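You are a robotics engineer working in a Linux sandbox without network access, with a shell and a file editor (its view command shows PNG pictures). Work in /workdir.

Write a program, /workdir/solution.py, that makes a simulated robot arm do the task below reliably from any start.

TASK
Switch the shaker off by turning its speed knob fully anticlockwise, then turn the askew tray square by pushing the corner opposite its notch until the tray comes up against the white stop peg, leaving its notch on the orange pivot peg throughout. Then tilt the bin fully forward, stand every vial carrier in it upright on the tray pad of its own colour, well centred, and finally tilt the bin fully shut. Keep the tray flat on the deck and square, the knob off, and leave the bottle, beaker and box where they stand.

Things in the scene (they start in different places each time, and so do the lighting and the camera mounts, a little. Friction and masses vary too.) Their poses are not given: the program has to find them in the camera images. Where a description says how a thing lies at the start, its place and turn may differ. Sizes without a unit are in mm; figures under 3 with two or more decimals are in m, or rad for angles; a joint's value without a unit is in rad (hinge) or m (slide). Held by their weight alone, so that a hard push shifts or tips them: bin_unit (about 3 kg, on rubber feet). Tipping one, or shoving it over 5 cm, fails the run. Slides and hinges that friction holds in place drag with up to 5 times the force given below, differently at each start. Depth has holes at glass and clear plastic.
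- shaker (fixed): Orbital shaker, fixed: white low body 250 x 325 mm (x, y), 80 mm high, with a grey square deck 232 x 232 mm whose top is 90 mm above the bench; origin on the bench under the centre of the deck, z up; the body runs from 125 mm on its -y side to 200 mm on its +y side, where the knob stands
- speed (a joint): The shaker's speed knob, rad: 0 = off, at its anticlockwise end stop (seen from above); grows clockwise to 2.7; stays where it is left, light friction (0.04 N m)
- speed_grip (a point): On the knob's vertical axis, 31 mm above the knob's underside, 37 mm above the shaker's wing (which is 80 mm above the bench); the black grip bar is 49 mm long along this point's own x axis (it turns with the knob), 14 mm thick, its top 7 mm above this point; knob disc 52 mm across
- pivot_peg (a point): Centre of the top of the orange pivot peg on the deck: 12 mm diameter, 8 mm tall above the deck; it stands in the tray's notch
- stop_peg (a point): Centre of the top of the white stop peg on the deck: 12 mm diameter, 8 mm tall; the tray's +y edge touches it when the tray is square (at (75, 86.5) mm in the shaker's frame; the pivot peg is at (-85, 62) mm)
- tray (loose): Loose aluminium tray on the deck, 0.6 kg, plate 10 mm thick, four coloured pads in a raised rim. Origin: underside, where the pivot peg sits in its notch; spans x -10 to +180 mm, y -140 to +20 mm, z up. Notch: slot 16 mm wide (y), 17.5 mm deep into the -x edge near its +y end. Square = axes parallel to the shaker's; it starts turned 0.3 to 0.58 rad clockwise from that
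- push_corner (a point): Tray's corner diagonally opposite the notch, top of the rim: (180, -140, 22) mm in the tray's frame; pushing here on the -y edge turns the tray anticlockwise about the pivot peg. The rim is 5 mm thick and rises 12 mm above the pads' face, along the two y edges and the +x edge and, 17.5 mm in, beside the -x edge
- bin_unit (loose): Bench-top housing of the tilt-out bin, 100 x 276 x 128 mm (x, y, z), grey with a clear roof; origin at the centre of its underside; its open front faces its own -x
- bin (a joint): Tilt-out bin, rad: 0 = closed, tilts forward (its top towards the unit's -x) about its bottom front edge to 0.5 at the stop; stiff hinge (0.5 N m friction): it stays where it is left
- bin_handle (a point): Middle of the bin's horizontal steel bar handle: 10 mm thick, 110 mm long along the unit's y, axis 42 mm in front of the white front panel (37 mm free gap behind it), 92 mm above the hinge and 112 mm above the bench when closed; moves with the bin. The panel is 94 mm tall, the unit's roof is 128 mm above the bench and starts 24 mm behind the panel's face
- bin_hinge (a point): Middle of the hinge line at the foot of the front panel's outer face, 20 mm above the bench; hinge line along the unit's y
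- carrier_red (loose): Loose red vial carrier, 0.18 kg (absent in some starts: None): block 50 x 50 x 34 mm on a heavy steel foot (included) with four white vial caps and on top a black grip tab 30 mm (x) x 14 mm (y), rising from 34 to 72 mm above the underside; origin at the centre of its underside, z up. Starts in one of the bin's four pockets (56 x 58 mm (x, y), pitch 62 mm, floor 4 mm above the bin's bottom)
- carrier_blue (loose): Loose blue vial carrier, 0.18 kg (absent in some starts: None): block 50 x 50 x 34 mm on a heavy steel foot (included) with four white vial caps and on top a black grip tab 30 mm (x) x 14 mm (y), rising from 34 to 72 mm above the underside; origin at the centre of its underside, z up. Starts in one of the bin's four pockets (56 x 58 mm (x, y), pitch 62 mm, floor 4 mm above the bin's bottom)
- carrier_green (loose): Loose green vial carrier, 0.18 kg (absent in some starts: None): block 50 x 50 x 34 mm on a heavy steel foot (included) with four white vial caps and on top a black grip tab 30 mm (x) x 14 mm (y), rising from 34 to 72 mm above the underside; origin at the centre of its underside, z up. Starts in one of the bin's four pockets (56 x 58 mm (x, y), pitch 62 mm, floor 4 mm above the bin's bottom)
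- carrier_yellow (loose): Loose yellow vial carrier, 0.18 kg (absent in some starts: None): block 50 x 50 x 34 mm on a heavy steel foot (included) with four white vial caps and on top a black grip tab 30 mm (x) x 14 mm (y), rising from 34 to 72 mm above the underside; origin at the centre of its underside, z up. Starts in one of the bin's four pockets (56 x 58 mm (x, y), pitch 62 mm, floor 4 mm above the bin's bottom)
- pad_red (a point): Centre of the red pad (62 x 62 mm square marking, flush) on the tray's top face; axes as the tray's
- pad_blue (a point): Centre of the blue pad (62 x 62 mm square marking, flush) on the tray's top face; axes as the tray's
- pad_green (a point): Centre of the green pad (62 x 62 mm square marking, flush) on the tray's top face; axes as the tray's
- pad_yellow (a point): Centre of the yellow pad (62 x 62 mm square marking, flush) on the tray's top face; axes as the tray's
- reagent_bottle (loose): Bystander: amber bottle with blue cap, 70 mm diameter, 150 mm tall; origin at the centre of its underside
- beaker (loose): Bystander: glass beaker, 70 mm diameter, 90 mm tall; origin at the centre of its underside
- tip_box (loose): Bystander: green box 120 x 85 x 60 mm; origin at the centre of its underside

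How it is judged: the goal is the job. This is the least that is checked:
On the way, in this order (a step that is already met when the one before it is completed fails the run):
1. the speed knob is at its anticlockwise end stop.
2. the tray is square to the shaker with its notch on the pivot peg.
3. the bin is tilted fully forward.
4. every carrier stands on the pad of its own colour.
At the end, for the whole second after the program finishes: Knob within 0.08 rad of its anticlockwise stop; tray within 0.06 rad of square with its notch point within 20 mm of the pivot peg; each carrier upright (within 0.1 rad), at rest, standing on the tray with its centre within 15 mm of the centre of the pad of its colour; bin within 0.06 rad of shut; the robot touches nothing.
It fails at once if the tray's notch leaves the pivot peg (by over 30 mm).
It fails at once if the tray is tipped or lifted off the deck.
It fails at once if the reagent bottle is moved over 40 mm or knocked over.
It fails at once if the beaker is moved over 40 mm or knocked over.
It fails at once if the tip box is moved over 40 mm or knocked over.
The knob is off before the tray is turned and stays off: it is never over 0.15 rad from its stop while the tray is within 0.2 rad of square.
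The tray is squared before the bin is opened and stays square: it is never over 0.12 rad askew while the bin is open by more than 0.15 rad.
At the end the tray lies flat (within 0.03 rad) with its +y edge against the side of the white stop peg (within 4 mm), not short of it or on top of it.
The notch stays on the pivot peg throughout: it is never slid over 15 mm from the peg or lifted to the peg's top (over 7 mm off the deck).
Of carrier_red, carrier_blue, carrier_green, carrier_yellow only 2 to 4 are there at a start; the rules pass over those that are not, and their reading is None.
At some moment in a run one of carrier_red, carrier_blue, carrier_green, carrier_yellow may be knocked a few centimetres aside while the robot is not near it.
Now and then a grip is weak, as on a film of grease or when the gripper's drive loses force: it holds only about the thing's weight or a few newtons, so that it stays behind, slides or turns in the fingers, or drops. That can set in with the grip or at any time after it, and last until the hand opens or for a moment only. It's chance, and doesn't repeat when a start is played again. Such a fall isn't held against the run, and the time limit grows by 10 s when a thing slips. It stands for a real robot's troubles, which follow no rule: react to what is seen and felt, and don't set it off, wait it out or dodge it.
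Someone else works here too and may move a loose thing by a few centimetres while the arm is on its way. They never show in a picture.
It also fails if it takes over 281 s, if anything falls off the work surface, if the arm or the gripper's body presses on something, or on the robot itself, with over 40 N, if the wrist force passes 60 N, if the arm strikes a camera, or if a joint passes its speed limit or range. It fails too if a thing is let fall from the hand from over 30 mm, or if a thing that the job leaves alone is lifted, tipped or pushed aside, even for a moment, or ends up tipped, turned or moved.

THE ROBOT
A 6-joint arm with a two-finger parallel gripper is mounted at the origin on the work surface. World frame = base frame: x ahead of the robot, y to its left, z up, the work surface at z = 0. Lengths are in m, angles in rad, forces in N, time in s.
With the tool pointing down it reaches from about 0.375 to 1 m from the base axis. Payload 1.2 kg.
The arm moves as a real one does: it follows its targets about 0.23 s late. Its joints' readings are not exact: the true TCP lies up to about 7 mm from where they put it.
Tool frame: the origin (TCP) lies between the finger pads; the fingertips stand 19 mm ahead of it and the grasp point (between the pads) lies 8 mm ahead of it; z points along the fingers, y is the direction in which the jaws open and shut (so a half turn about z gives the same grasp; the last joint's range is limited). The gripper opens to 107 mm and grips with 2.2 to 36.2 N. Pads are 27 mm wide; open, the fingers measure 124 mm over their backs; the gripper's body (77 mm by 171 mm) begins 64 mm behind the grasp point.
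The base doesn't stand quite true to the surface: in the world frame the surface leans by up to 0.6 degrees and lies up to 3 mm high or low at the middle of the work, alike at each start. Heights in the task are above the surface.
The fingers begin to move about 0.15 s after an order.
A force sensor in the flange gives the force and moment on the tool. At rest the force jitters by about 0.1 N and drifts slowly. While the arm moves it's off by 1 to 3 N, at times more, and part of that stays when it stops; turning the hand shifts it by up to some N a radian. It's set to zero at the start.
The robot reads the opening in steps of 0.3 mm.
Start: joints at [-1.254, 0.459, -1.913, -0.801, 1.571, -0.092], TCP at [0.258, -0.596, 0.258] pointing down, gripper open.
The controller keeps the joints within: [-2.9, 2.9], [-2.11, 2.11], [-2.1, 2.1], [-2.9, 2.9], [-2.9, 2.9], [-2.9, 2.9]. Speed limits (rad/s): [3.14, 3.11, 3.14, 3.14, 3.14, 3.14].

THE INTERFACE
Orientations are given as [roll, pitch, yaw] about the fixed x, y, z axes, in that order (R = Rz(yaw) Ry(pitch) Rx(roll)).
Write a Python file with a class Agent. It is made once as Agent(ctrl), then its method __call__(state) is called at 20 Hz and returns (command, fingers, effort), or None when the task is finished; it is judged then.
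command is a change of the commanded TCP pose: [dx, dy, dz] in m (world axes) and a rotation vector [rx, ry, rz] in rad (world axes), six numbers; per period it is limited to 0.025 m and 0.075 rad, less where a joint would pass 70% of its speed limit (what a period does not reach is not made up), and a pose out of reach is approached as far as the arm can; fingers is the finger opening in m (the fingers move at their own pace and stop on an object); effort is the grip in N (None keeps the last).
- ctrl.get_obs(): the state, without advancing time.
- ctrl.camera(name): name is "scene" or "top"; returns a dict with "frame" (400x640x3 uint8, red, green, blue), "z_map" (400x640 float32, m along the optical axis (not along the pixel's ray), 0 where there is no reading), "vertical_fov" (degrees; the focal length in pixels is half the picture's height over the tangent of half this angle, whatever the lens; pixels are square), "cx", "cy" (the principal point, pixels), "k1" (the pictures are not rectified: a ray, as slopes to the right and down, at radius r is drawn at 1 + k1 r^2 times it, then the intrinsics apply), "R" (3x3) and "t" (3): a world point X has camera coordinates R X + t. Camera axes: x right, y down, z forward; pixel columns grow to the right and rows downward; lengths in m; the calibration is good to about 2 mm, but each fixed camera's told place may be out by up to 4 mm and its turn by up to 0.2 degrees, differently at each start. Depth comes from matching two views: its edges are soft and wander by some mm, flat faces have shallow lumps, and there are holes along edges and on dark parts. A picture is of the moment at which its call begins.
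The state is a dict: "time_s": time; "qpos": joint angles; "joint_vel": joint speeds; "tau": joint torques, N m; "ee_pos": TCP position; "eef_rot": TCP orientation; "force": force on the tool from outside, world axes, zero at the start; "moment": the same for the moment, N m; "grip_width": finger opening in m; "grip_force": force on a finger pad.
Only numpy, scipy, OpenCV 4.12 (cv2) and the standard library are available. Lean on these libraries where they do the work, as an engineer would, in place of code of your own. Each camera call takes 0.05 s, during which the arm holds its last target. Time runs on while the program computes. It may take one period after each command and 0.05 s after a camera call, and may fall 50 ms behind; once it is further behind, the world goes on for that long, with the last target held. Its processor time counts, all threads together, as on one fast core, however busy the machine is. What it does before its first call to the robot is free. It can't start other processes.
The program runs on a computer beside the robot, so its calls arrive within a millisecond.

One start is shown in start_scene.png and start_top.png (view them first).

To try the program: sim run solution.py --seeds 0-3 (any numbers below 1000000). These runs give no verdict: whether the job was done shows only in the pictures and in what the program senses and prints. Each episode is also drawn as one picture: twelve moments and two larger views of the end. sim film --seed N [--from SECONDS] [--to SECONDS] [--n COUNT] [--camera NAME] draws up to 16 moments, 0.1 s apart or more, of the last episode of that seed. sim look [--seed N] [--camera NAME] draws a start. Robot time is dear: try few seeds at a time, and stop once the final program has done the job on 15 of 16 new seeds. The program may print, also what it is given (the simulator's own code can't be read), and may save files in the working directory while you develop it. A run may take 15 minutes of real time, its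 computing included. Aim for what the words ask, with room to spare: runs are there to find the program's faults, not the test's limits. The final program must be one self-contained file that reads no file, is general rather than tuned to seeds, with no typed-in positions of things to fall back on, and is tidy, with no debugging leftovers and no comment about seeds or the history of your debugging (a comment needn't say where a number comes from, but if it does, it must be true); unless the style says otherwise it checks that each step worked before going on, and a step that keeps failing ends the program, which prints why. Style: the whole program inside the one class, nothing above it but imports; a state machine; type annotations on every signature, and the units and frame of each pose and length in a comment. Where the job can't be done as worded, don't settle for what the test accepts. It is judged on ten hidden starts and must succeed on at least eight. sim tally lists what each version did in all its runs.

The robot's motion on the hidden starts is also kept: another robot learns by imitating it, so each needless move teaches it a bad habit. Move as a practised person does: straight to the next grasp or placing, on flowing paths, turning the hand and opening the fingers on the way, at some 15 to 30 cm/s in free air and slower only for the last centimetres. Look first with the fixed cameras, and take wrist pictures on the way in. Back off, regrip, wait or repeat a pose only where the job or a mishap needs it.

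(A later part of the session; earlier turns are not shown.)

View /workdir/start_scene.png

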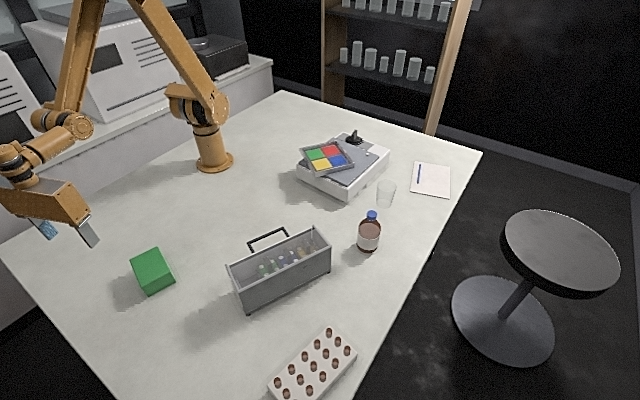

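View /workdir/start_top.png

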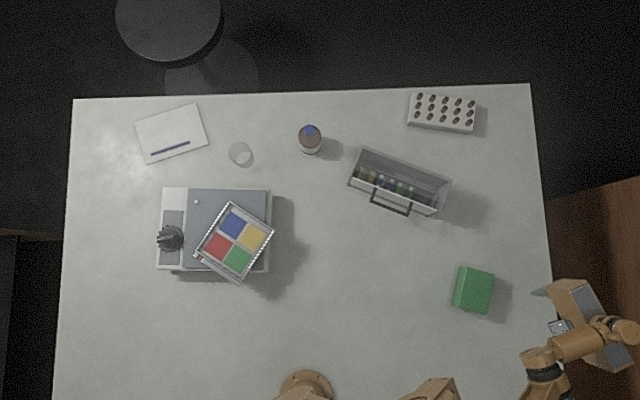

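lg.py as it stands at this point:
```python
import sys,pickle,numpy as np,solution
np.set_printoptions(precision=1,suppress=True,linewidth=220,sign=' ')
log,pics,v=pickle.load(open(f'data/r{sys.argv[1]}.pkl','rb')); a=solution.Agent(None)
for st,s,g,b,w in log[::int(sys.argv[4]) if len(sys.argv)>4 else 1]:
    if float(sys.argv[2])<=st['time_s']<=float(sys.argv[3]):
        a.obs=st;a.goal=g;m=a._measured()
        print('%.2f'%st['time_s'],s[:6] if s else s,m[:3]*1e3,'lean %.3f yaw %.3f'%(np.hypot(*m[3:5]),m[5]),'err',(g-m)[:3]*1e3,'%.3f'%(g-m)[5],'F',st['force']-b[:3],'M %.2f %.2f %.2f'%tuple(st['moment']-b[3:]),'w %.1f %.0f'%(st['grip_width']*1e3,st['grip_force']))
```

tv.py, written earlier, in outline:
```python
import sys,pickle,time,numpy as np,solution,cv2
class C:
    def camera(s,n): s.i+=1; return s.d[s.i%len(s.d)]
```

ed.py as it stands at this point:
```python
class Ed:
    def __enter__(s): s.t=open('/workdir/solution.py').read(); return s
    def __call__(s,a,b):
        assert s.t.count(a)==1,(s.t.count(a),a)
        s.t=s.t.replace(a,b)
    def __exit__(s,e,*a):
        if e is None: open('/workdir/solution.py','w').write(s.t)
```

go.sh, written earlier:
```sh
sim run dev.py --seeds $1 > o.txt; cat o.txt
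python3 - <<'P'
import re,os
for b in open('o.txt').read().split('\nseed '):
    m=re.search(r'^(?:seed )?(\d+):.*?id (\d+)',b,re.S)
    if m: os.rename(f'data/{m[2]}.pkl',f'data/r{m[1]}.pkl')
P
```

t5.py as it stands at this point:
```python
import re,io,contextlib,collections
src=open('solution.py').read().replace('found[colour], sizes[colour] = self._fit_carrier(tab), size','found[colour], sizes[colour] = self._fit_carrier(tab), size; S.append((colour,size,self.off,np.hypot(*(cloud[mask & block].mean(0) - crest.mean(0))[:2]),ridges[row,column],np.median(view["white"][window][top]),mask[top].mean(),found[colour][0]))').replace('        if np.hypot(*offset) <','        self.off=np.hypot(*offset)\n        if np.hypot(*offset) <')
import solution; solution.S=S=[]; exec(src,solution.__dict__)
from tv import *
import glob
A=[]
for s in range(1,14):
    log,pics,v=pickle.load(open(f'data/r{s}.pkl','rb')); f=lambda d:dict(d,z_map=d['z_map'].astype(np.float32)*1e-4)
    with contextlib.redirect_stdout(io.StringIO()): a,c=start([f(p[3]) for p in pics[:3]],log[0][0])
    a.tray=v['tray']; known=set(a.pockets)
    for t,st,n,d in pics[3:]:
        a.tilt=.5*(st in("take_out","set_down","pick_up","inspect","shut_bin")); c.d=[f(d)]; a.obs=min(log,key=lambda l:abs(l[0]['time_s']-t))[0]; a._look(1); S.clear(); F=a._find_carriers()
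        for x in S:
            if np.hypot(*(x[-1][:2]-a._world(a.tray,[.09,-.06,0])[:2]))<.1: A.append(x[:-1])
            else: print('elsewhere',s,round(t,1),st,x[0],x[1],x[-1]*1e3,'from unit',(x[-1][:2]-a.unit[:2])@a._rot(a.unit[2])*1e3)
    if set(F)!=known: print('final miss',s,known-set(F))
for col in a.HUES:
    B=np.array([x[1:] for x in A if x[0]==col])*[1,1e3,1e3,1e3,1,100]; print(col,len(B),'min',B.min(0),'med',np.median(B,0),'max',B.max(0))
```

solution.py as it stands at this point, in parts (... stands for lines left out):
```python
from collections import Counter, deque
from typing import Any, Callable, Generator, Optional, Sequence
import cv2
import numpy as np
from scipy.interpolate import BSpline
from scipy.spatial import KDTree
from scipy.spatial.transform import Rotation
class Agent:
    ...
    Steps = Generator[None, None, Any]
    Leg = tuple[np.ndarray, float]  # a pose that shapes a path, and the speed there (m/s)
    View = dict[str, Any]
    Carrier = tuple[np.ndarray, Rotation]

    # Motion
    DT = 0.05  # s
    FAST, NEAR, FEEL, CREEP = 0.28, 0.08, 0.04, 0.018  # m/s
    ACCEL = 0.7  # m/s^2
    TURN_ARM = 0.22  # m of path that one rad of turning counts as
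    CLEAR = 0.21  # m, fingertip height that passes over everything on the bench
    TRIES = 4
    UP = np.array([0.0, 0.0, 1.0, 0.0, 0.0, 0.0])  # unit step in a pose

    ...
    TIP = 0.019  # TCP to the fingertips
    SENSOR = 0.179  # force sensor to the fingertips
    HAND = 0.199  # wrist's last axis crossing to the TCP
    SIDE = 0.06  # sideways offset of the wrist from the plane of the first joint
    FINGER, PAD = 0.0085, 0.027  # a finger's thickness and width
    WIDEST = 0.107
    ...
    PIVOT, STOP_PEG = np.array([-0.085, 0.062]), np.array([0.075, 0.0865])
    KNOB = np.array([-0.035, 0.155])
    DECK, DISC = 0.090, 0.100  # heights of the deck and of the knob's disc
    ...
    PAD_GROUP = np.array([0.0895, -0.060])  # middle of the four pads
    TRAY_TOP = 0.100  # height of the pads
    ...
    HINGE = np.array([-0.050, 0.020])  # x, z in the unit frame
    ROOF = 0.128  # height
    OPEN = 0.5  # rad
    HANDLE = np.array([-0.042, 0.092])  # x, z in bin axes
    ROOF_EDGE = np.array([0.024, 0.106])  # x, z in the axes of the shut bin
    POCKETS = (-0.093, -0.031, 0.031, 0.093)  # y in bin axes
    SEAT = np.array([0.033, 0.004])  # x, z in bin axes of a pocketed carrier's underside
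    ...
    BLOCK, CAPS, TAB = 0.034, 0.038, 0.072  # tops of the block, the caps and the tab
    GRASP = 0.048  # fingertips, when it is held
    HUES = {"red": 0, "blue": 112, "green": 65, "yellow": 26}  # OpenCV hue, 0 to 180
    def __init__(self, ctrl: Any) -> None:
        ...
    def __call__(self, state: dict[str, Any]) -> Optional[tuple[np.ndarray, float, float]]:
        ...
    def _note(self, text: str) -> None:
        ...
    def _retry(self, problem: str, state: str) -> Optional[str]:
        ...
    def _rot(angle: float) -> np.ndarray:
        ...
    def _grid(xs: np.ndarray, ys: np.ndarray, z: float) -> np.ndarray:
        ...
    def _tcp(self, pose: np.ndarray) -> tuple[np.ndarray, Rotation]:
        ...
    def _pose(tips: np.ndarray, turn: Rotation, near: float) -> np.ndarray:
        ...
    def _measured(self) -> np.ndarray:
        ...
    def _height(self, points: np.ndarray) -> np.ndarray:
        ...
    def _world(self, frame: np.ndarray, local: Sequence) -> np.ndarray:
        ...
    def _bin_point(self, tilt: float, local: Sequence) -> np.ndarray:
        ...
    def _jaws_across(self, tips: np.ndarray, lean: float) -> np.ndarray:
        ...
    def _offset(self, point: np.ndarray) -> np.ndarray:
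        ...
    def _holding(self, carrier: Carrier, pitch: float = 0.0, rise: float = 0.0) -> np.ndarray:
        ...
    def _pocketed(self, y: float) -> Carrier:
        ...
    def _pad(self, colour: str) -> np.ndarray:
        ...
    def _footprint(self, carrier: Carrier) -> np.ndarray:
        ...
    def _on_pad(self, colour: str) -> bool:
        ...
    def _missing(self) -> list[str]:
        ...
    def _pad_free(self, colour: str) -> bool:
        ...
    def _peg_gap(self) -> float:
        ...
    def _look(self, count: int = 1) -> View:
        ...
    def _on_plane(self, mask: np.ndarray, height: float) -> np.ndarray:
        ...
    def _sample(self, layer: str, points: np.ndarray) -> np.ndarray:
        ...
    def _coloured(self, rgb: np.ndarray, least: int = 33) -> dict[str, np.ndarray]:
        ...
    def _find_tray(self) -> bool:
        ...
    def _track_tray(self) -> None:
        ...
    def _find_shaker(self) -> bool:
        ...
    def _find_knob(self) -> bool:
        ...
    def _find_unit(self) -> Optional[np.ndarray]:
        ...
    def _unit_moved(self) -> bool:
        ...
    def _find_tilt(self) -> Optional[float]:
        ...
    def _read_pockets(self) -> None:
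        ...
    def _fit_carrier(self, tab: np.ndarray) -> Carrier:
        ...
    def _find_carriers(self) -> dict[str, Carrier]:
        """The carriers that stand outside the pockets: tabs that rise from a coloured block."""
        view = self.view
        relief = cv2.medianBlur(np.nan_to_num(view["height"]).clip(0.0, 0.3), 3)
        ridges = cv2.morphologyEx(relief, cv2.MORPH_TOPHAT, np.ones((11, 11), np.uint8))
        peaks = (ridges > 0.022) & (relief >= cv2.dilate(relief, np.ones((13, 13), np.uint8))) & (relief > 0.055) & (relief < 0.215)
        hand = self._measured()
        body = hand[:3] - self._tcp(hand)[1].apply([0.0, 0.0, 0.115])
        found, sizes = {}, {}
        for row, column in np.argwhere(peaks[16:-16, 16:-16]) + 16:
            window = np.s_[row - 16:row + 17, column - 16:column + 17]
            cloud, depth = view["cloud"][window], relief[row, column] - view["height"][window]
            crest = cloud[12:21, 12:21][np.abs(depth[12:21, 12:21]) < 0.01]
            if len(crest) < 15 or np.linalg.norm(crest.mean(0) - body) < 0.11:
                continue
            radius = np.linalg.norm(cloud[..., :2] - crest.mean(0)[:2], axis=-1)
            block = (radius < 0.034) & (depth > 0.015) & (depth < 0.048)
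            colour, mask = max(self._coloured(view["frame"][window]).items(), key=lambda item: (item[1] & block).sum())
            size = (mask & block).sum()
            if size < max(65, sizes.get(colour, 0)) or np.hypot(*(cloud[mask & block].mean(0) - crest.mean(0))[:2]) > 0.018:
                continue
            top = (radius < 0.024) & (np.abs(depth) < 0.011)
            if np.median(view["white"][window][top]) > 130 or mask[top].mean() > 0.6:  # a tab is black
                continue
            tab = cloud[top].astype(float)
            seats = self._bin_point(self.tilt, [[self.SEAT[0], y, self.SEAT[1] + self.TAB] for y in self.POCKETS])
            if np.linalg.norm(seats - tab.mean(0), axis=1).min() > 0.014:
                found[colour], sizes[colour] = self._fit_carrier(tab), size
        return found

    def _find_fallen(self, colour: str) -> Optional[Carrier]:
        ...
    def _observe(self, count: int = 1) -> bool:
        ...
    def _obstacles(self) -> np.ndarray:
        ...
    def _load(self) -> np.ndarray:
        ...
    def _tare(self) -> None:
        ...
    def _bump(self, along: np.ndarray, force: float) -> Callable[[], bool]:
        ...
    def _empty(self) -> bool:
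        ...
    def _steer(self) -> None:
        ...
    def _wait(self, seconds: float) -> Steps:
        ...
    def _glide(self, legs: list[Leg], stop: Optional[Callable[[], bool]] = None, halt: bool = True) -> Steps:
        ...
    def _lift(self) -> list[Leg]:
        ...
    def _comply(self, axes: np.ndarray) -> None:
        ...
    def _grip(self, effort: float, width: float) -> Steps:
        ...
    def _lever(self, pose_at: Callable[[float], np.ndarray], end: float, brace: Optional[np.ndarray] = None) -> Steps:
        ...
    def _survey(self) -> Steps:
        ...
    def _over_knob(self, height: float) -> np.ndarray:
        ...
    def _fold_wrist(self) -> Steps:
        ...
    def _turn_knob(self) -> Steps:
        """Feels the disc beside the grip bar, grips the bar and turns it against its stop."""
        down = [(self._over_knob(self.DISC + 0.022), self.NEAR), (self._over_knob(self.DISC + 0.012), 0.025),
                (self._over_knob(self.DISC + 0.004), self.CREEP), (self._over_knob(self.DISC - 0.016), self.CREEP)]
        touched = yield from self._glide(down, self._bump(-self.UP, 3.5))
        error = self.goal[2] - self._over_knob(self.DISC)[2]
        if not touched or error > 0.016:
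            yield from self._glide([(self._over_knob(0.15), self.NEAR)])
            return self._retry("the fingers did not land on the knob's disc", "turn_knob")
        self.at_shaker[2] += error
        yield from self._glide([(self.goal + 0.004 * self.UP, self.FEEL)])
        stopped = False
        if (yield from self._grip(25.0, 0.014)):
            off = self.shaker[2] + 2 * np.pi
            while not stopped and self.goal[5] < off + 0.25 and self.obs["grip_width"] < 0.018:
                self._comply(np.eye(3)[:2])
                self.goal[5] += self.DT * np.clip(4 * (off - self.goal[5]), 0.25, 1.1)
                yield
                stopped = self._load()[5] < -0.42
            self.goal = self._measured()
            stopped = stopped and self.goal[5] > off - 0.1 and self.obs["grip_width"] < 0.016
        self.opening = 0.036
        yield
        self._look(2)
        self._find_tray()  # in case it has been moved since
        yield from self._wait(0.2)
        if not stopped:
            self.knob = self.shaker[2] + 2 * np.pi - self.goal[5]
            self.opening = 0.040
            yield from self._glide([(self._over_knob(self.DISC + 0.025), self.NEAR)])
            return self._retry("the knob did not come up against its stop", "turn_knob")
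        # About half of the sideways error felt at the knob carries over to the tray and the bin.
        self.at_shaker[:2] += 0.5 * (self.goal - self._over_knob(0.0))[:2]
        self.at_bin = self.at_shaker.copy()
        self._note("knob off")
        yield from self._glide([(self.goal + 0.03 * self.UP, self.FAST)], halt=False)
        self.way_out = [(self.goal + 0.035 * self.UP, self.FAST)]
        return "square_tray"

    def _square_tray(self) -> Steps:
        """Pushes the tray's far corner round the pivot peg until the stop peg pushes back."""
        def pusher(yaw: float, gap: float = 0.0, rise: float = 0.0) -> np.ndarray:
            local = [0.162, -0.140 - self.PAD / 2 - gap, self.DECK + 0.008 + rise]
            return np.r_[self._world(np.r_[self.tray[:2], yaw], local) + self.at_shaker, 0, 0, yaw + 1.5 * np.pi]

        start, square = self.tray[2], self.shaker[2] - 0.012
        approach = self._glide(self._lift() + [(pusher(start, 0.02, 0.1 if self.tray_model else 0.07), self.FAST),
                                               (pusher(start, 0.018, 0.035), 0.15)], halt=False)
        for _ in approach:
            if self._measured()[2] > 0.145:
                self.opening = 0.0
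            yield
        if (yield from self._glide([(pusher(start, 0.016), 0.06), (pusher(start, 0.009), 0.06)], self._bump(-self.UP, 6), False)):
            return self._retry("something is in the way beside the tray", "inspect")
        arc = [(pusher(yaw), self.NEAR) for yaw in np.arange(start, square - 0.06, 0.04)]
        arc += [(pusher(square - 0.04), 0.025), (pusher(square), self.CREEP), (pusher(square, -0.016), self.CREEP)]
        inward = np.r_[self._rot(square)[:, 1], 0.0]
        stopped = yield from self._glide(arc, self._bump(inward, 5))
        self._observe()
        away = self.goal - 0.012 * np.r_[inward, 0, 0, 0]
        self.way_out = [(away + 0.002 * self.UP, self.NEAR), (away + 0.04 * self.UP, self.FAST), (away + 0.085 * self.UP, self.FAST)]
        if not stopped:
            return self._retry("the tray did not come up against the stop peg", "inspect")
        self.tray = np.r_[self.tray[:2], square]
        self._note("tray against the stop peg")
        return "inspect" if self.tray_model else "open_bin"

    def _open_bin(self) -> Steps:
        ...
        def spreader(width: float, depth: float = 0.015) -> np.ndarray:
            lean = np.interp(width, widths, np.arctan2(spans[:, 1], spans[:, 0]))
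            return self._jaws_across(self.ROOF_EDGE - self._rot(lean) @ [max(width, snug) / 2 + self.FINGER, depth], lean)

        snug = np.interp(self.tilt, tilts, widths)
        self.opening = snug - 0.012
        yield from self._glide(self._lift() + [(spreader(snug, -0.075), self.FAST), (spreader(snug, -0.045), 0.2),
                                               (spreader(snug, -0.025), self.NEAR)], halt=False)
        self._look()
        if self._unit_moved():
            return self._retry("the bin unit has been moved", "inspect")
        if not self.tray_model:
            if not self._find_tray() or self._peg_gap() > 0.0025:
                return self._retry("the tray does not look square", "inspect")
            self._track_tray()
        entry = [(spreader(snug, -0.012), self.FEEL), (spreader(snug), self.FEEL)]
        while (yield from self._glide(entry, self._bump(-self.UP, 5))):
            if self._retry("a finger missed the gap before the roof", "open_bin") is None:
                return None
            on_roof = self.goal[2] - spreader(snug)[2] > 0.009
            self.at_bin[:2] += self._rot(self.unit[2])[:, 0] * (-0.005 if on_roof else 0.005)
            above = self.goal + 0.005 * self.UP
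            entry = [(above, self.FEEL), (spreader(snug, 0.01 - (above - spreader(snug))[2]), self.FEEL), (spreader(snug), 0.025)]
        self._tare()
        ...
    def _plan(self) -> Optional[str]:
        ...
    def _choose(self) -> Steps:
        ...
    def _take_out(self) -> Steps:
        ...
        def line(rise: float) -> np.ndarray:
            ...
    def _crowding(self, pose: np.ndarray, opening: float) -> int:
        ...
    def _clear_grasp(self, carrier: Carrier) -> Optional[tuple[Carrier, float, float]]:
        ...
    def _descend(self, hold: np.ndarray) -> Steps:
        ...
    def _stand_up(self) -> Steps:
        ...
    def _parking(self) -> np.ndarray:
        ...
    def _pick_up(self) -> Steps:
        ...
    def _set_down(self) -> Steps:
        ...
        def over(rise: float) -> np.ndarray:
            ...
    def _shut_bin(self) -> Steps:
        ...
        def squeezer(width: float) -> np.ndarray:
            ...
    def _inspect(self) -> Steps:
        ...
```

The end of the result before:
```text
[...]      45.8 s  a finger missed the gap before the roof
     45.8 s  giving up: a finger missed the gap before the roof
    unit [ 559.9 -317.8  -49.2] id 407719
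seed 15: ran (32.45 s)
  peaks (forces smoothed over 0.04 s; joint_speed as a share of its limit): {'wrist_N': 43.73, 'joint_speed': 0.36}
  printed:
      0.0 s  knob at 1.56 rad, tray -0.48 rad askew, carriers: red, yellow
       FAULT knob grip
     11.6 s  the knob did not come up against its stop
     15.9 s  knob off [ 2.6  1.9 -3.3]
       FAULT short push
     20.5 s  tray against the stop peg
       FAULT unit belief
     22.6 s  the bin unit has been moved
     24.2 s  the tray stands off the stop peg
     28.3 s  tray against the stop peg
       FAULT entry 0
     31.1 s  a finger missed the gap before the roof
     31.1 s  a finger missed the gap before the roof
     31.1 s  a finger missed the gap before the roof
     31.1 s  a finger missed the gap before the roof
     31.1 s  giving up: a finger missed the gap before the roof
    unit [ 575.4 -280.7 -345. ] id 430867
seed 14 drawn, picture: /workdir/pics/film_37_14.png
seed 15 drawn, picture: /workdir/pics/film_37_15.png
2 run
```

```bash
cd /workdir; python3 lg.py 14 17.6 20 1 | cut -c1-140;  python3 lg.py 14 25.6 27.4 1 | cut -c1-140; python3 - <<'E'
from tv import *
log,pics,v=pickle.load(open(f'data/r14.pkl','rb')); f=lambda d:dict(d,z_map=d['z_map'].astype(np.float32)*1e-4)
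a,c=start([f(p[3]) for p in pics[:3]],log[0][0]); ims=[]
for t,st,n,d in pics[3:]:
    c.d=[f(d)]; a._look(1); ok=a._find_tray(); print(round(t,1),st,ok,a.tray*1e3,round(a._peg_gap()*1e3,1))
    if st=='open_bin': ims.append(d['frame'][100:350,100:500,::-1])
cv2.imwrite('a.png',np.hstack(ims))
E
```

View /workdir/a.png

```text
17.60 square [ 538.3  121.   162. ] lean 0.004 yaw 4.783 err [  9.6 -45.7 -18.1] -0.297 F [-1.4  0.1 -0.5] M -0.02 0.01 0.03 w 0.3 0
17.65 square [ 540.3  112.2  160.2] lean 0.004 yaw 4.727 err [  8.9 -41.8 -23.7] -0.274 F [ 0.2 -0.4 -0.6] M -0.01 0.02 0.01 w 0.3 0
17.70 square [ 542.4  103.7  157.9] lean 0.004 yaw 4.671 err [  7.2 -34.  -26.7] -0.225 F [-0.7  0.4  0.4] M -0.02 0.01 0.03 w 0.3 0
17.75 square [ 544.4   95.5  154.8] lean 0.004 yaw 4.619 err [  5.2 -25.6 -26.6] -0.173 F [-0.9  0.8  0.1] M -0.02 0.02 0.01 w 0.3 0
17.80 square [ 546.1   88.3  150.8] lean 0.004 yaw 4.573 err [  3.5 -18.2 -25.6] -0.126 F [-1.2 -0.3  0.1] M -0.04 -0.00 0.02 w 0.3 0
17.85 square [ 547.5   82.4  146.2] lean 0.004 yaw 4.536 err [  2.2 -12.1 -24. ] -0.089 F [-0.4 -0.6  0.3] M -0.05 0.02 -0.00 w 0.3 0
17.90 square [ 548.4   78.1  141.6] lean 0.004 yaw 4.508 err [  1.4  -7.5 -22.4] -0.061 F [-1.3 -0.  -0. ] M -0.05 0.01 0.01 w 0.3 0
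17.95 square [ 549.    75.2  137.3] lean 0.003 yaw 4.488 err [  0.9  -4.3 -21. ] -0.042 F [-0.1 -0.8  0.3] M -0.04 0.01 0.01 w 0.3 0
18.00 square [ 549.4   73.5  133.1] lean 0.003 yaw 4.474 err [  0.6  -2.2 -19.8] -0.028 F [ 0.2 -0.7  0.3] M -0.04 0.00 -0.00 w 0.3 0
18.05 square [ 549.5   72.6  129. ] lean 0.002 yaw 4.465 err [  0.6  -0.8 -18.7] -0.019 F [ 0.6 -0.8  0.3] M -0.04 0.02 -0.01 w 0.3 0
18.10 square [ 549.5   72.1  125.2] lean 0.001 yaw 4.459 err [  0.7   0.2 -17.8] -0.013 F [ 0.8 -0.8 -0.4] M -0.02 0.03 -0.00 w 0.3 0
18.15 square [ 549.6   72.1  121.5] lean 0.001 yaw 4.456 err [  0.9   0.9 -17. ] -0.009 F [ 0.2 -0.3 -0.4] M -0.01 0.02 0.00 w 0.3 0
18.20 square [ 549.6   72.1  117.9] lean 0.000 yaw 4.453 err [  1.1   1.7 -16.3] -0.007 F [-0.2 -0.2  0.2] M -0.01 -0.00 0.02 w 0.3 0
18.25 square [ 549.6   72.2  114.4] lean 0.001 yaw 4.451 err [  1.4   2.9 -15.6] -0.005 F [-0.2  0.1 -0.4] M -0.01 0.03 0.01 w 0.3 0
18.30 square [ 549.7   72.4  111.2] lean 0.001 yaw 4.450 err [  1.8   4.6 -14.5] -0.003 F [-0.8 -0.9  0. ] M -0.01 0.01 0.01 w 0.3 0
18.35 square [ 549.9   72.8  108. ] lean 0.001 yaw 4.449 err [  2.1   5.6 -11.8] -0.002 F [-0.3 -0.7 -0.2] M -0.01 0.02 0.00 w 0.3 0
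18.40 square [ 549.9   73.5  105. ] lean 0.002 yaw 4.448 err [ 3.2  8.7 -8.7] -0.001 F [ 0.2 -0.6 -0.6] M -0.03 0.01 0.00 w 0.3 0
18.45 square [ 549.9   74.5  102.1] lean 0.003 yaw 4.448 err [ 4.9 11.3 -5.9] 0.004 F [ 0.3 -0.8 -0.4] M -0.02 0.01 -0.01 w 0.3 0
18.50 square [ 550.    75.8   99.9] lean 0.003 yaw 4.448 err [ 7.3 13.1 -3.7] 0.014 F [ 0.1 -0.4 -0.1] M -0.04 0.02 0.00 w 0.3 0
18.55 square [ 550.7   77.6   98.3] lean 0.003 yaw 4.449 err [10.  13.6 -2. ] 0.032 F [-0.2 -0.6 -0.5] M -0.03 0.03 0.00 w 0.3 0
18.60 square [ 551.9   79.9   97.2] lean 0.002 yaw 4.451 err [12.1 13.5 -1. ] 0.048 F [-0.4 -0.8 -0.6] M -0.01 0.02 -0.00 w 0.3 0
18.65 square [ 553.4   82.6   96.6] lean 0.001 yaw 4.455 err [13.8 13.1 -0.4] 0.061 F [-0.6 -0.7 -0.3] M -0.02 0.01 0.00 w 0.3 0
18.70 square [ 555.3   85.1   96.4] lean 0.001 yaw 4.462 err [15.2 12.9 -0.2] 0.072 F [-0.5 -3.4  1.1] M -0.38 0.02 -0.02 w 0.3 1
18.75 square [ 557.6   87.6   96.3] lean 0.001 yaw 4.473 err [16.1 12.8 -0.1] 0.079 F [-0.4 -1.7  1.6] M -0.24 0.06 -0.01 w 0.3 1
18.80 square [ 560.3   89.9   96.2] lean 0.001 yaw 4.485 err [16.4 12.8 -0. ] 0.084 F [-0.8 -2.3  1.4] M -0.29 0.06 0.00 w 0.3 1
18.85 square [ 563.2   92.3   96.1] lean 0.001 yaw 4.499 err [ 15.9  12.3   0.1] 0.083 F [-0.9 -2.3  1.5] M -0.31 0.07 0.01 w 0.3 1
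18.90 square [ 566.1   94.8   95.8] lean 0.001 yaw 4.515 err [ 14.7  11.3   0.4] 0.078 F [-0.6 -2.9  1. ] M -0.29 0.06 0.01 w 0.3 1
18.95 square [ 569.1   97.2   95.6] lean 0.001 yaw 4.530 err [ 13.1  10.    0.6] 0.070 F [-0.5 -2.5  1.2] M -0.29 0.06 0.02 w 0.3 1
19.00 square [ 571.8   99.5   95.4] lean 0.001 yaw 4.546 err [ 11.4   8.6   0.8] 0.061 F [-0.8 -2.5  1. ] M -0.27 0.05 -0.00 w 0.3 1
19.05 square [ 574.4  101.5   95.2] lean 0.001 yaw 4.560 err [ 9.8  7.4  1. ] 0.053 F [ 0.  -2.6  1. ] M -0.30 0.03 0.01 w 0.3 1
19.10 square [ 576.6  103.3   95.1] lean 0.001 yaw 4.572 err [ 8.5  6.4  1.1] 0.046 F [-0.1 -2.8  1.3] M -0.34 0.01 0.03 w 0.3 1
19.15 square [ 578.5  104.8   95.2] lean 0.001 yaw 4.583 err [ 7.4  5.6  1. ] 0.040 F [-1.  -2.4  1.4] M -0.30 0.02 0.01 w 0.3 1
19.20 square [ 580.1  106.2   95.1] lean 0.001 yaw 4.592 err [ 6.4  5.1  1.1] 0.034 F [-0.8 -2.7  0.4] M -0.26 0.01 0.00 w 0.3 1
19.25 square [ 581.6  107.4   95.2] lean 0.001 yaw 4.600 err [ 5.5  4.8  1. ] 0.029 F [-0.1 -2.2 -0.5] M -0.26 -0.00 -0.00 w 0.3 1
19.30 square [ 582.8  108.4   95.2] lean 0.001 yaw 4.607 err [ 4.6  4.6  1. ] 0.024 F [-0.1 -2.1 -1.2] M -0.23 -0.01 -0.00 w 0.3 1
19.35 square [ 583.8  109.3   95.3] lean 0.001 yaw 4.613 err [ 3.9  4.6  0.9] 0.020 F [-0.4 -2.3 -1.3] M -0.23 -0.05 0.00 w 0.3 1
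19.40 square [ 584.7  110.2   95.3] lean 0.001 yaw 4.618 err [ 3.3  4.7  0.9] 0.016 F [ 0.  -2.  -1.3] M -0.26 -0.08 0.00 w 0.3 1
19.45 square [ 585.5  111.    95.5] lean 0.000 yaw 4.622 err [ 2.8  4.8  0.7] 0.013 F [ 0.4 -2.4 -1.2] M -0.33 -0.13 0.01 w 0.3 1
19.50 square [ 586.2  111.8   95.7] lean 0.000 yaw 4.625 err [ 2.3  4.9  0.5] 0.011 F [ 0.6 -2.2 -1.6] M -0.36 -0.16 -0.01 w 0.3 1
19.55 square [ 586.8  112.6   95.8] lean 0.000 yaw 4.628 err [ 1.9  5.   0.4] 0.009 F [ 0.7 -3.  -1.5] M -0.42 -0.23 -0.02 w 0.3 1
19.60 square [ 587.3  113.3   96. ] lean 0.001 yaw 4.630 err [ 1.6  5.2  0.2] 0.008 F [ 1.1 -3.  -1.9] M -0.50 -0.28 -0.01 w 0.3 1
19.65 square [ 587.8  114.1   96.1] lean 0.001 yaw 4.632 err [ 1.3  5.4  0.1] 0.007 F [ 1.7 -4.2 -1.7] M -0.58 -0.40 -0.01 w 0.3 1
19.70 square [ 588.2  114.8   96.2] lean 0.002 yaw 4.633 err [ 1.   5.6  0. ] 0.006 F [ 2.5 -4.2 -2. ] M -0.70 -0.54 -0.02 w 0.3 2
19.75 square [ 588.7  115.5   96.3] lean 0.002 yaw 4.635 err [ 0.6  5.8 -0.1] 0.005 F [ 4.  -5.7 -1.8] M -0.93 -0.76 -0.03 w 0.3 2
19.80 square [ 589.2  116.1   96.3] lean 0.004 yaw 4.636 err [ 0.2  6.1 -0.1] 0.004 F [ 4.3 -6.6 -1.8] M -1.11 -0.93 -0.02 w 0.3 3
19.85 open_b [ 589.8  116.6   96.3] lean 0.005 yaw 4.636 err [-0.1 -1.7  0.4] 0.000 F [ 5.9 -7.9 -1.9] M -1.28 -1.11 -0.04 w 0.3 3
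19.95 open_b [ 590.8  117.7   96.4] lean 0.007 yaw 4.637 err [-1.5 -8.6  4.1] -0.001 F [ 7.7 -9.3 -1.7] M -1.63 -1.50 -0.05 w 0.3 4
20.00 open_b [ 591.   117.9   96.4] lean 0.008 yaw 4.637 err [ -2.  -11.4   8.4] -0.001 F [ 7.6 -8.5 -2.1] M -1.50 -1.42 -0.05 w 0.3 4
25.60 square [481.7 -45.8 187.9] lean 0.001 yaw 4.604 err [ 44.1  59.2 -13.2] 0.028 F [-0.4 -0.7 -0.8] M -0.02 0.02 0.01 w 0.3 0
25.65 square [489.9 -35.  185.9] lean 0.001 yaw 4.609 err [ 43.6  58.6 -13.7] 0.027 F [-1.2 -0.3  0.1] M -0.01 0.00 -0.00 w 0.3 0
25.70 square [498.  -24.3 183.7] lean 0.001 yaw 4.615 err [ 43.1  57.9 -14.2] 0.027 F [-0.2 -0.1 -0.1] M -0.01 0.01 0.01 w 0.3 0
25.75 square [506.1 -13.6 181.5] lean 0.001 yaw 4.620 err [ 42.4  57.  -14.8] 0.026 F [-1.2 -0.7 -0.2] M 0.02 0.03 0.02 w 0.3 0
25.80 square [514.2  -3.1 179.2] lean 0.001 yaw 4.625 err [ 41.7  56.  -15.6] 0.026 F [-0.5 -0.3  0.2] M -0.00 0.02 -0.01 w 0.3 0
25.85 square [ 522.     7.4  176.8] lean 0.001 yaw 4.630 err [ 40.8  54.8 -16.4] 0.025 F [-0.9 -0.8  0.5] M 0.01 0.01 0.00 w 0.3 0
25.90 square [ 529.8   17.7  174.3] lean 0.001 yaw 4.635 err [ 39.8  53.5 -17.4] 0.025 F [-0.5 -0.5 -0.1] M 0.00 -0.02 0.00 w 0.3 0
25.95 square [ 537.4   27.7  171.6] lean 0.001 yaw 4.640 err [ 38.5  51.8 -18.5] 0.024 F [-0.3 -0.3 -0.5] M -0.00 0.02 -0.00 w 0.3 0
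26.00 square [ 544.8   37.6  168.8] lean 0.001 yaw 4.645 err [ 36.9  49.7 -20. ] 0.023 F [-1.  -0.4 -0.8] M -0.00 0.01 0.00 w 0.3 0
26.05 square [ 552.1   47.2  165.9] lean 0.001 yaw 4.650 err [ 34.8  47.1 -22. ] 0.021 F [-0.6 -0.9 -0.6] M 0.00 -0.01 0.00 w 0.3 0
26.10 square [ 559.    56.6  162.5] lean 0.001 yaw 4.655 err [ 31.9  43.2 -24.8] 0.019 F [-0.3 -1.1  0.3] M 0.00 -0.00 -0.00 w 0.3 0
26.15 square [ 565.7   65.5  159. ] lean 0.001 yaw 4.659 err [ 26.7  36.6 -27.9] 0.016 F [-0.4 -0.5 -0. ] M 0.02 -0.00 -0.00 w 0.3 0
26.20 square [ 571.8   74.   155. ] lean 0.001 yaw 4.663 err [ 20.5  28.2 -26.8] 0.012 F [ 0.3  0.1  0.1] M 0.03 0.00 0.00 w 0.3 0
26.25 square [ 577.3   81.7  150.4] lean 0.001 yaw 4.667 err [ 15.   20.8 -25.2] 0.008 F [ 0.8 -0.1  0.5] M 0.03 -0.01 -0.00 w 0.3 0
26.30 square [ 581.7   88.2  145.2] lean 0.001 yaw 4.671 err [ 10.7  14.6 -23. ] 0.004 F [ 1.3 -0.1 -0.4] M 0.04 -0.03 -0.01 w 0.3 0
26.35 square [ 584.8   93.1  140. ] lean 0.000 yaw 4.673 err [  7.6   9.9 -20.8] 0.002 F [ 0.6  0.3 -0.1] M 0.03 -0.01 -0.00 w 0.3 0
26.40 square [ 586.8   96.4  135.4] lean 0.001 yaw 4.674 err [  5.6   6.9 -19.2] 0.001 F [ 0.   0.4 -0. ] M 0.03 -0.02 0.00 w 0.3 0
26.45 square [ 588.1   98.6  131.5] lean 0.003 yaw 4.674 err [  4.3   5.2 -18.3] 0.000 F [-0.4 -0.2 -0.7] M 0.01 0.00 -0.00 w 0.3 0
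26.50 square [ 589.2  100.   128. ] lean 0.002 yaw 4.674 err [  3.2   4.2 -17.8] 0.000 F [-0.2 -0.4 -0.1] M 0.02 -0.02 -0.01 w 0.3 0
26.55 square [ 590.1  100.8  124.8] lean 0.002 yaw 4.674 err [  2.3   4.  -17.5] 0.001 F [-0.7 -0.4  0.2] M 0.00 0.01 0.00 w 0.3 0
26.60 square [ 590.8  101.5  121.7] lean 0.001 yaw 4.674 err [  1.7   4.  -17.3] 0.001 F [ 0.5  0.4  0.1] M -0.01 -0.01 0.01 w 0.3 0
26.65 square [ 591.2  102.   118.7] lean 0.001 yaw 4.673 err [  1.3   4.4 -17.1] 0.002 F [-0.3  0.  -0. ] M -0.01 0.00 -0.00 w 0.3 0
26.70 square [ 591.5  102.4  115.6] lean 0.000 yaw 4.673 err [  1.    5.2 -16.8] 0.002 F [ 0.2 -0.7 -0.3] M -0.01 -0.00 0.01 w 0.3 0
26.75 square [ 591.8  103.1  112.5] lean 0.000 yaw 4.673 err [  0.9   6.5 -15.9] 0.002 F [-0.2 -0.7  0.2] M -0.01 0.00 0.01 w 0.3 0
26.80 square [ 591.9  103.7  109.4] lean 0.000 yaw 4.673 err [  0.8   7.3 -13.3] 0.002 F [-0.2 -0.8 -0.1] M -0.01 0.01 0.00 w 0.3 0
26.85 square [ 592.   104.6  106.4] lean 0.000 yaw 4.673 err [  1.   10.5 -10.2] 0.003 F [-0.8 -0.7  0. ] M -0.02 0.00 0.02 w 0.3 0
26.90 square [ 592.1  105.7  103.5] lean 0.001 yaw 4.673 err [ 1.8 13.2 -7.3] 0.008 F [-0.4 -1.   0.4] M -0.01 0.00 0.02 w 0.3 0
26.95 square [ 592.1  107.1  101.2] lean 0.001 yaw 4.673 err [ 3.5 15.4 -5. ] 0.018 F [-0.9 -0.9 -0.1] M -0.03 -0.00 0.00 w 0.3 0
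27.00 square [ 592.2  109.1   99.4] lean 0.001 yaw 4.674 err [ 6.1 16.4 -3.2] 0.035 F [-0.5 -1.1 -0.2] M -0.02 0.02 -0.01 w 0.3 0
27.05 square [ 592.7  111.7   98.3] lean 0.001 yaw 4.676 err [ 8.1 16.5 -2.1] 0.049 F [ 0.2 -1.3 -0.2] M -0.01 0.02 0.01 w 0.3 0
27.10 square [ 593.6  114.6   97.5] lean 0.001 yaw 4.680 err [ 9.2 15.8 -1.3] 0.058 F [ 0.  -1.3 -0.2] M -0.00 0.02 -0.01 w 0.3 0
27.15 square [ 594.8  117.7   97.3] lean 0.001 yaw 4.688 err [ 9.7 14.6 -1.1] 0.062 F [-0.2 -0.8 -0.2] M -0.00 0.02 0.00 w 0.3 0
27.20 open_b [ 596.7  119.9   97.2] lean 0.003 yaw 4.697 err [ 0.2 -1.7  0.4] 0.000 F [ 2.3 -5.9  2.9] M -0.78 -0.49 -0.06 w 0.3 2
27.30 open_b [ 601.   124.5   97.2] lean 0.004 yaw 4.718 err [ -3.5 -12.1   4.1] -0.021 F [ 4.4 -6.4  4.1] M -0.97 -0.68 -0.03 w 0.3 3
27.35 open_b [ 601.8  126.1   96.7] lean 0.004 yaw 4.723 err [ -4.1 -16.2   9.1] -0.026 F [ 2.7 -3.5  2.4] M -0.53 -0.42 0.01 w 0.3 2
27.40 open_b [ 600.8  126.1   96.1] lean 0.001 yaw 4.722 err [ -2.9 -17.7  15.8] -0.025 F [ 0.5  0.2 -0.7] M 0.08 0.00 -0.01 w 0.3 0
(True, True, True) -0.265 0.111 1.52 tilt -0.01 {'red': -0.093, 'yellow': -0.031, 'blue': 0.031, 'green': 0.093} False ['blue', 'red', 'yellow'] 212ms
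10.8 turn_knob True [ 437.6  277.1 -266.6] 55.6
10.8 turn_knob True [ 437.5  277.2 -267.1] 55.6
15.4 turn_knob True [ 437.5  277.4 -268. ] 55.6
15.4 turn_knob True [ 437.5  277.2 -266.2] 55.6
19.9 square_tray False [ 437.5  277.2 -266.2] 55.6
22.1 open_bin True [436.1 279.1 -37.8] 20.0
23.8 inspect True [436.1 279.1 -38.4] 20.0
23.8 inspect True [436.  278.8 -36.4] 20.0
23.8 inspect True [436.1 279.1 -38.6] 20.1
23.8 inspect True [436.1 278.9 -36.9] 19.9
27.2 square_tray False [436.1 278.9 -36.9] 19.9
29.5 open_bin True [435.7 279.   14.1] 11.9
31.1 inspect True [435.8 279.2  12.4] 12.0
31.1 inspect True [435.9 279.2  12.3] 11.9
31.1 inspect True [435.9 279.2  13.3] 11.8
31.1 inspect True [435.8 279.2  12.7] 11.9
34.8 square_tray False [435.8 279.2  12.7] 11.9
37.1 open_bin True [436.  279.1  52.1] 5.7
38.8 inspect True [436.1 279.   53.2] 5.6
38.8 inspect True [436.1 279.2  51.2] 5.8
38.8 inspect True [435.9 279.1  52.7] 5.7
38.8 inspect True [436.1 279.1  52. ] 5.8
42.7 square_tray False [436.1 279.1  52. ] 5.8
45.1 open_bin True [435.5 278.7  85.8] 0.7
```

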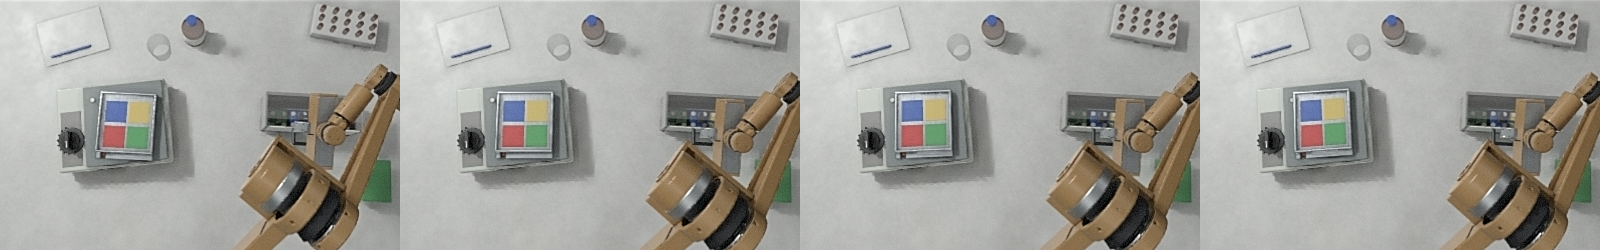

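```bash
cd /workdir; python3 - <<'E'
from ed import Ed
with Ed() as r:
    a=r.t.index('        def pusher'); b=r.t.index('        self.way_out = [(away + 0.002')
    r.t=r.t[:a]+'''        corner = np.array([0.162, -0.140 - self.PAD / 2])  # fingertips in the tray frame, m

        def pusher(yaw: float, rise: float = 0.0) -> np.ndarray:
            tips = self._world(np.r_[self.tray[:2], yaw], [*corner, self.DECK + 0.008 + rise])
            return np.r_[tips + self.at_shaker, 0, 0, yaw + 1.5 * np.pi]

        start, square = self.tray[2], self.shaker[2] - 0.015
        for _ in self._glide(self._lift() + [(pusher(start - 0.11, 0.1 if self.tray_model else 0.07), self.FAST),
                                             (pusher(start - 0.1, 0.035), 0.15)], halt=False):
            if self._measured()[2] > 0.145:  # clear of the knob
                self.opening = 0.0
            yield
        yaw = start - 0.05
        if (yield from self._glide([(pusher(start - 0.09), 0.06), (pusher(yaw), 0.06)], self._bump(-self.UP, 6), False)):
            return self._retry("something is in the way beside the tray", "inspect")
        self._tare()
        give, stopped, radius = np.zeros(6), False, np.hypot(*corner)
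        while not stopped and yaw < square + 0.12:
            yaw += self.DT * np.clip(4 * (square - 0.02 - yaw), self.CREEP / radius, self.NEAR / radius)
            outward = self._rot(yaw) @ corner / radius
            give[:2] += self.DT * 0.0004 * outward * (outward @ self._load()[:2])  # so as not to jam on the pivot peg
            self.goal = pusher(yaw) + give
            yield
            near = self._measured()[5] > pusher(square - 0.06)[5]
            stopped = self._bump(np.array([-outward[1], outward[0], 0.0]), 4.5 if near else 15)()
        self.goal, self.speed = self._measured(), 0.0
        away = self.goal - 0.012 * np.r_[self._rot(square)[:, 1], 0, 0, 0, 0]
'''+r.t[b:]
    r('''        if not stopped:
            return self._retry("the tray did''','''        if not (stopped and near):
            return self._retry("the tray did''')
    r('''            above = self.goal + 0.005 * self.UP
            entry = [(above, self.FEEL), (spreader(snug, 0.01 - (above - spreader(snug))[2]), self.FEEL), (spreader(snug), 0.025)]
''','''            depth = 0.009 - (self.goal - spreader(snug))[2]
            yield from self._glide([(self.goal + 0.006 * self.UP, self.FEEL), (spreader(snug, depth), self.FEEL)])
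            entry = [(spreader(snug), 0.025)]
''')
    r('0.28, 0.08, 0.04, 0.018','0.28, 0.08, 0.033, 0.018')
    r('''            if np.median(view["white"][window][top]) > 130 or mask[top].mean() > 0.6:  # a tab is black
''','''            if mask[top].mean() > 0.9:  # a tab is black
''')
E
sed -i 's/^src=open(.solution.py.).read()/src=open("solution.py").read().replace("mask[top].mean() > 0.9","False").replace("max(65,","max(30,").replace("ridges > 0.022","ridges > 0.014")/; s/x\[0\],x\[1\],x\[-1\]/x[0],x[1],round(x[4],3),round(x[6],2),x[-1]/; s/range(1,14)/range(1,14)/' t5.py; python3 t5.py | awk '!s[$1 $2 $5 $4]++' | grep -v -E 'turn_knob|open_bin'; bash go.sh 14-15 fault.py
```

```text
elsewhere 1 34.0 take_out green 59 0.014 1.0 [ 381.4 -356.5   -9.8] from unit [-169.  -280.4]
elsewhere 2 16.7 square_tray green 58 0.024 1.0 [ 339.7 -347.5  -13.1] from unit [-321.2 -145.4]
elsewhere 2 29.6 set_down green 33 0.028 1.0 [ 373.8 -424.    -8. ] from unit [-305.3 -227.8]
elsewhere 3 17.3 square_tray green 64 0.095 0.38 [ 581.7 -368.    30. ] from unit [ -5.8 -32.2]
elsewhere 3 17.3 square_tray red 74 0.05 0.33 [ 574.  -421.6   34.1] from unit [ -6.  -86.3]
elsewhere 6 17.1 square_tray green 45 0.037 0.02 [ 641.3 -231.4   28.3] from unit [ -6.5 -31.1]
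elsewhere 6 17.1 square_tray yellow 81 0.05 0.45 [ 617.2 -110.3   23.9] from unit [-11.   92.3]
elsewhere 6 32.8 take_out yellow 34 0.026 0.03 [587.  -84.2  11. ] from unit [-36.6 122.8]
elsewhere 9 16.2 square_tray green 61 0.067 0.37 [ 499.7 -253.1   18.6] from unit [-27.3 -84.1]
elsewhere 9 30.1 inspect yellow 160 0.039 1.0 [558.7  36.1  -6.4] from unit [-13.6 210.8]
elsewhere 9 63.4 inspect red 141 0.034 0.91 [500.9 104.9  86.8] from unit [-81.2 269.9]
elsewhere 10 30.6 inspect yellow 138 0.04 1.0 [513.9 -37.2  -1.4] from unit [-198.7  138. ]
elsewhere 10 47.0 inspect blue 122 0.047 0.3 [609.5  10.9   0.2] from unit [-122.2  212.7]
elsewhere 11 31.1 inspect red 131 0.05 0.96 [499.1 -55.   -0.1] from unit [-160.8  103.2]
elsewhere 11 53.8 inspect green 138 0.039 0.63 [ 399.5 -272.5   -0.1] from unit [-173.5 -135.7]
elsewhere 12 17.7 square_tray yellow 82 0.033 0.41 [ 580.2 -367.6   29.1] from unit [ -5.6 -27.9]
elsewhere 12 33.0 inspect red 135 0.036 1.0 [539.9   0.3  -3.6] from unit [-71.4 336.3]
elsewhere 12 33.0 inspect blue 46 0.111 0.0 [ 545.  -466.7   39.4] from unit [ -33.9 -129.2]
elsewhere 12 50.8 inspect green 141 0.034 1.0 [532.8 -36.5  -4.9] from unit [-76.  299.1]
elsewhere 13 70.2 inspect yellow 131 0.042 1.0 [ 505.6 -226.2   -3.5] from unit [-129.1  -81.6]
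red 202 min [145.    0.2   2.2  31.5  45.   12.8] med [194.    2.2   7.7  36.9  71.   56.9] max [248.    7.2  11.4  65.6  94.5  87.8]
blue 136 min [128.    0.1   3.4  31.5  54.5   6.8] med [162.    2.4   6.9  36.2  75.   26.8] max [229.    7.9  11.2 169.4  99.   78.9]
green 216 min [97.   0.3  3.  30.9 36.   0. ] med [148.5   2.3   8.6  36.1  65.2  23.7] max [199.    5.9  13.   69.2  87.   75. ]
yellow 205 min [157.    0.2   2.5  32.6  37.   48.9] med [190.    2.5   8.4  36.2  62.   68. ] max [239.    5.3  12.8  44.9  85.  100. ]
seed 14: ran (103.15 s)
  peaks (forces smoothed over 0.04 s; joint_speed as a share of its limit): {'wrist_N': 16.57, 'joint_speed': 0.47}; upsets: ['carrier_yellow knocked at 49.8 s']
  printed:
      0.0 s  knob at 1.52 rad, tray -0.38 rad askew, carriers: red, yellow, blue, green
       FAULT knob grip
     11.7 s  the knob did not come up against its stop
     15.8 s  knob off [ 0.9  0.5 -2. ]
       FAULT short push
     21.2 s  the tray did not come up against the stop peg
     24.2 s  the tray stands off the stop peg
     28.6 s  tray against the stop peg
       FAULT unit belief
     31.0 s  the bin unit has been moved
       FAULT entry 1
     35.0 s  a finger missed the gap before the roof
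       FAULT lever short
     39.0 s  the jaws did not bring the bin to its stop
     40.5 s  the bin is not at its stop
            lever w 89.9/90.9 F 12 unit [ 559.8 -318.2  -47.8]
     45.2 s  bin open [ 3.5  0.4 -3.1] gap -0.1
     53.1 s  blue carrier set down
     55.9 s  things have changed since the last look
     62.8 s  green carrier set down
     71.8 s  yellow carrier set down
     81.7 s  red carrier set down
       FAULT repush
     85.3 s  tray against the stop peg
     90.1 s  things have changed since the last look
     90.8 s  the bin unit has been moved
     94.0 s  things have changed since the last look
     94.7 s  the bin unit has been moved
     97.9 s  things have changed since the last look
     98.6 s  the bin unit has been moved
    101.8 s  giving up: things have changed since the last look
    unit [ 564.6 -303.2    5.3] id 407719
seed 15: ran (74.81 s, 0.06 s of it while the program computed)
  peaks (forces smoothed over 0.04 s; joint_speed as a share of its limit): {'wrist_N': 19.03, 'joint_speed': 0.36}; upsets: ['carrier_yellow knocked at 41.8 s']
  printed:
      0.0 s  knob at 1.56 rad, tray -0.48 rad askew, carriers: red, yellow
       FAULT knob grip
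     11.6 s  the knob did not come up against its stop
     15.9 s  knob off [ 2.6  1.9 -3.3]
       FAULT short push
     21.8 s  the tray did not come up against the stop peg
     24.8 s  the tray stands off the stop peg
     29.2 s  tray against the stop peg
       FAULT unit belief
     31.4 s  the bin unit has been moved
       FAULT entry 0
     35.2 s  a finger missed the gap before the roof
     36.3 s  a finger missed the gap before the roof
     37.4 s  a finger missed the gap before the roof
       FAULT lever short
     41.3 s  the jaws did not bring the bin to its stop
            lever w 100.7/90.9 F 3 unit [ 575.4 -280.4 -343.2]
     49.4 s  the jaws did not bring the bin to its stop
            lever w 100.7/90.9 F 3 unit [ 575.4 -280.7 -345. ]
     57.4 s  the jaws did not bring the bin to its stop
            lever w 100.7/90.9 F 3 unit [ 575.4 -280.7 -345. ]
     65.4 s  the jaws did not bring the bin to its stop
            lever w 100.7/90.9 F 3 unit [ 575.4 -280.7 -345. ]
     73.5 s  giving up: the jaws did not bring the bin to its stop
    unit [ 575.4 -280.7 -345. ] id 430867
seed 14 drawn, picture: /workdir/pics/film_39_14.png
seed 15 drawn, picture: /workdir/pics/film_39_15.png
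2 run
```

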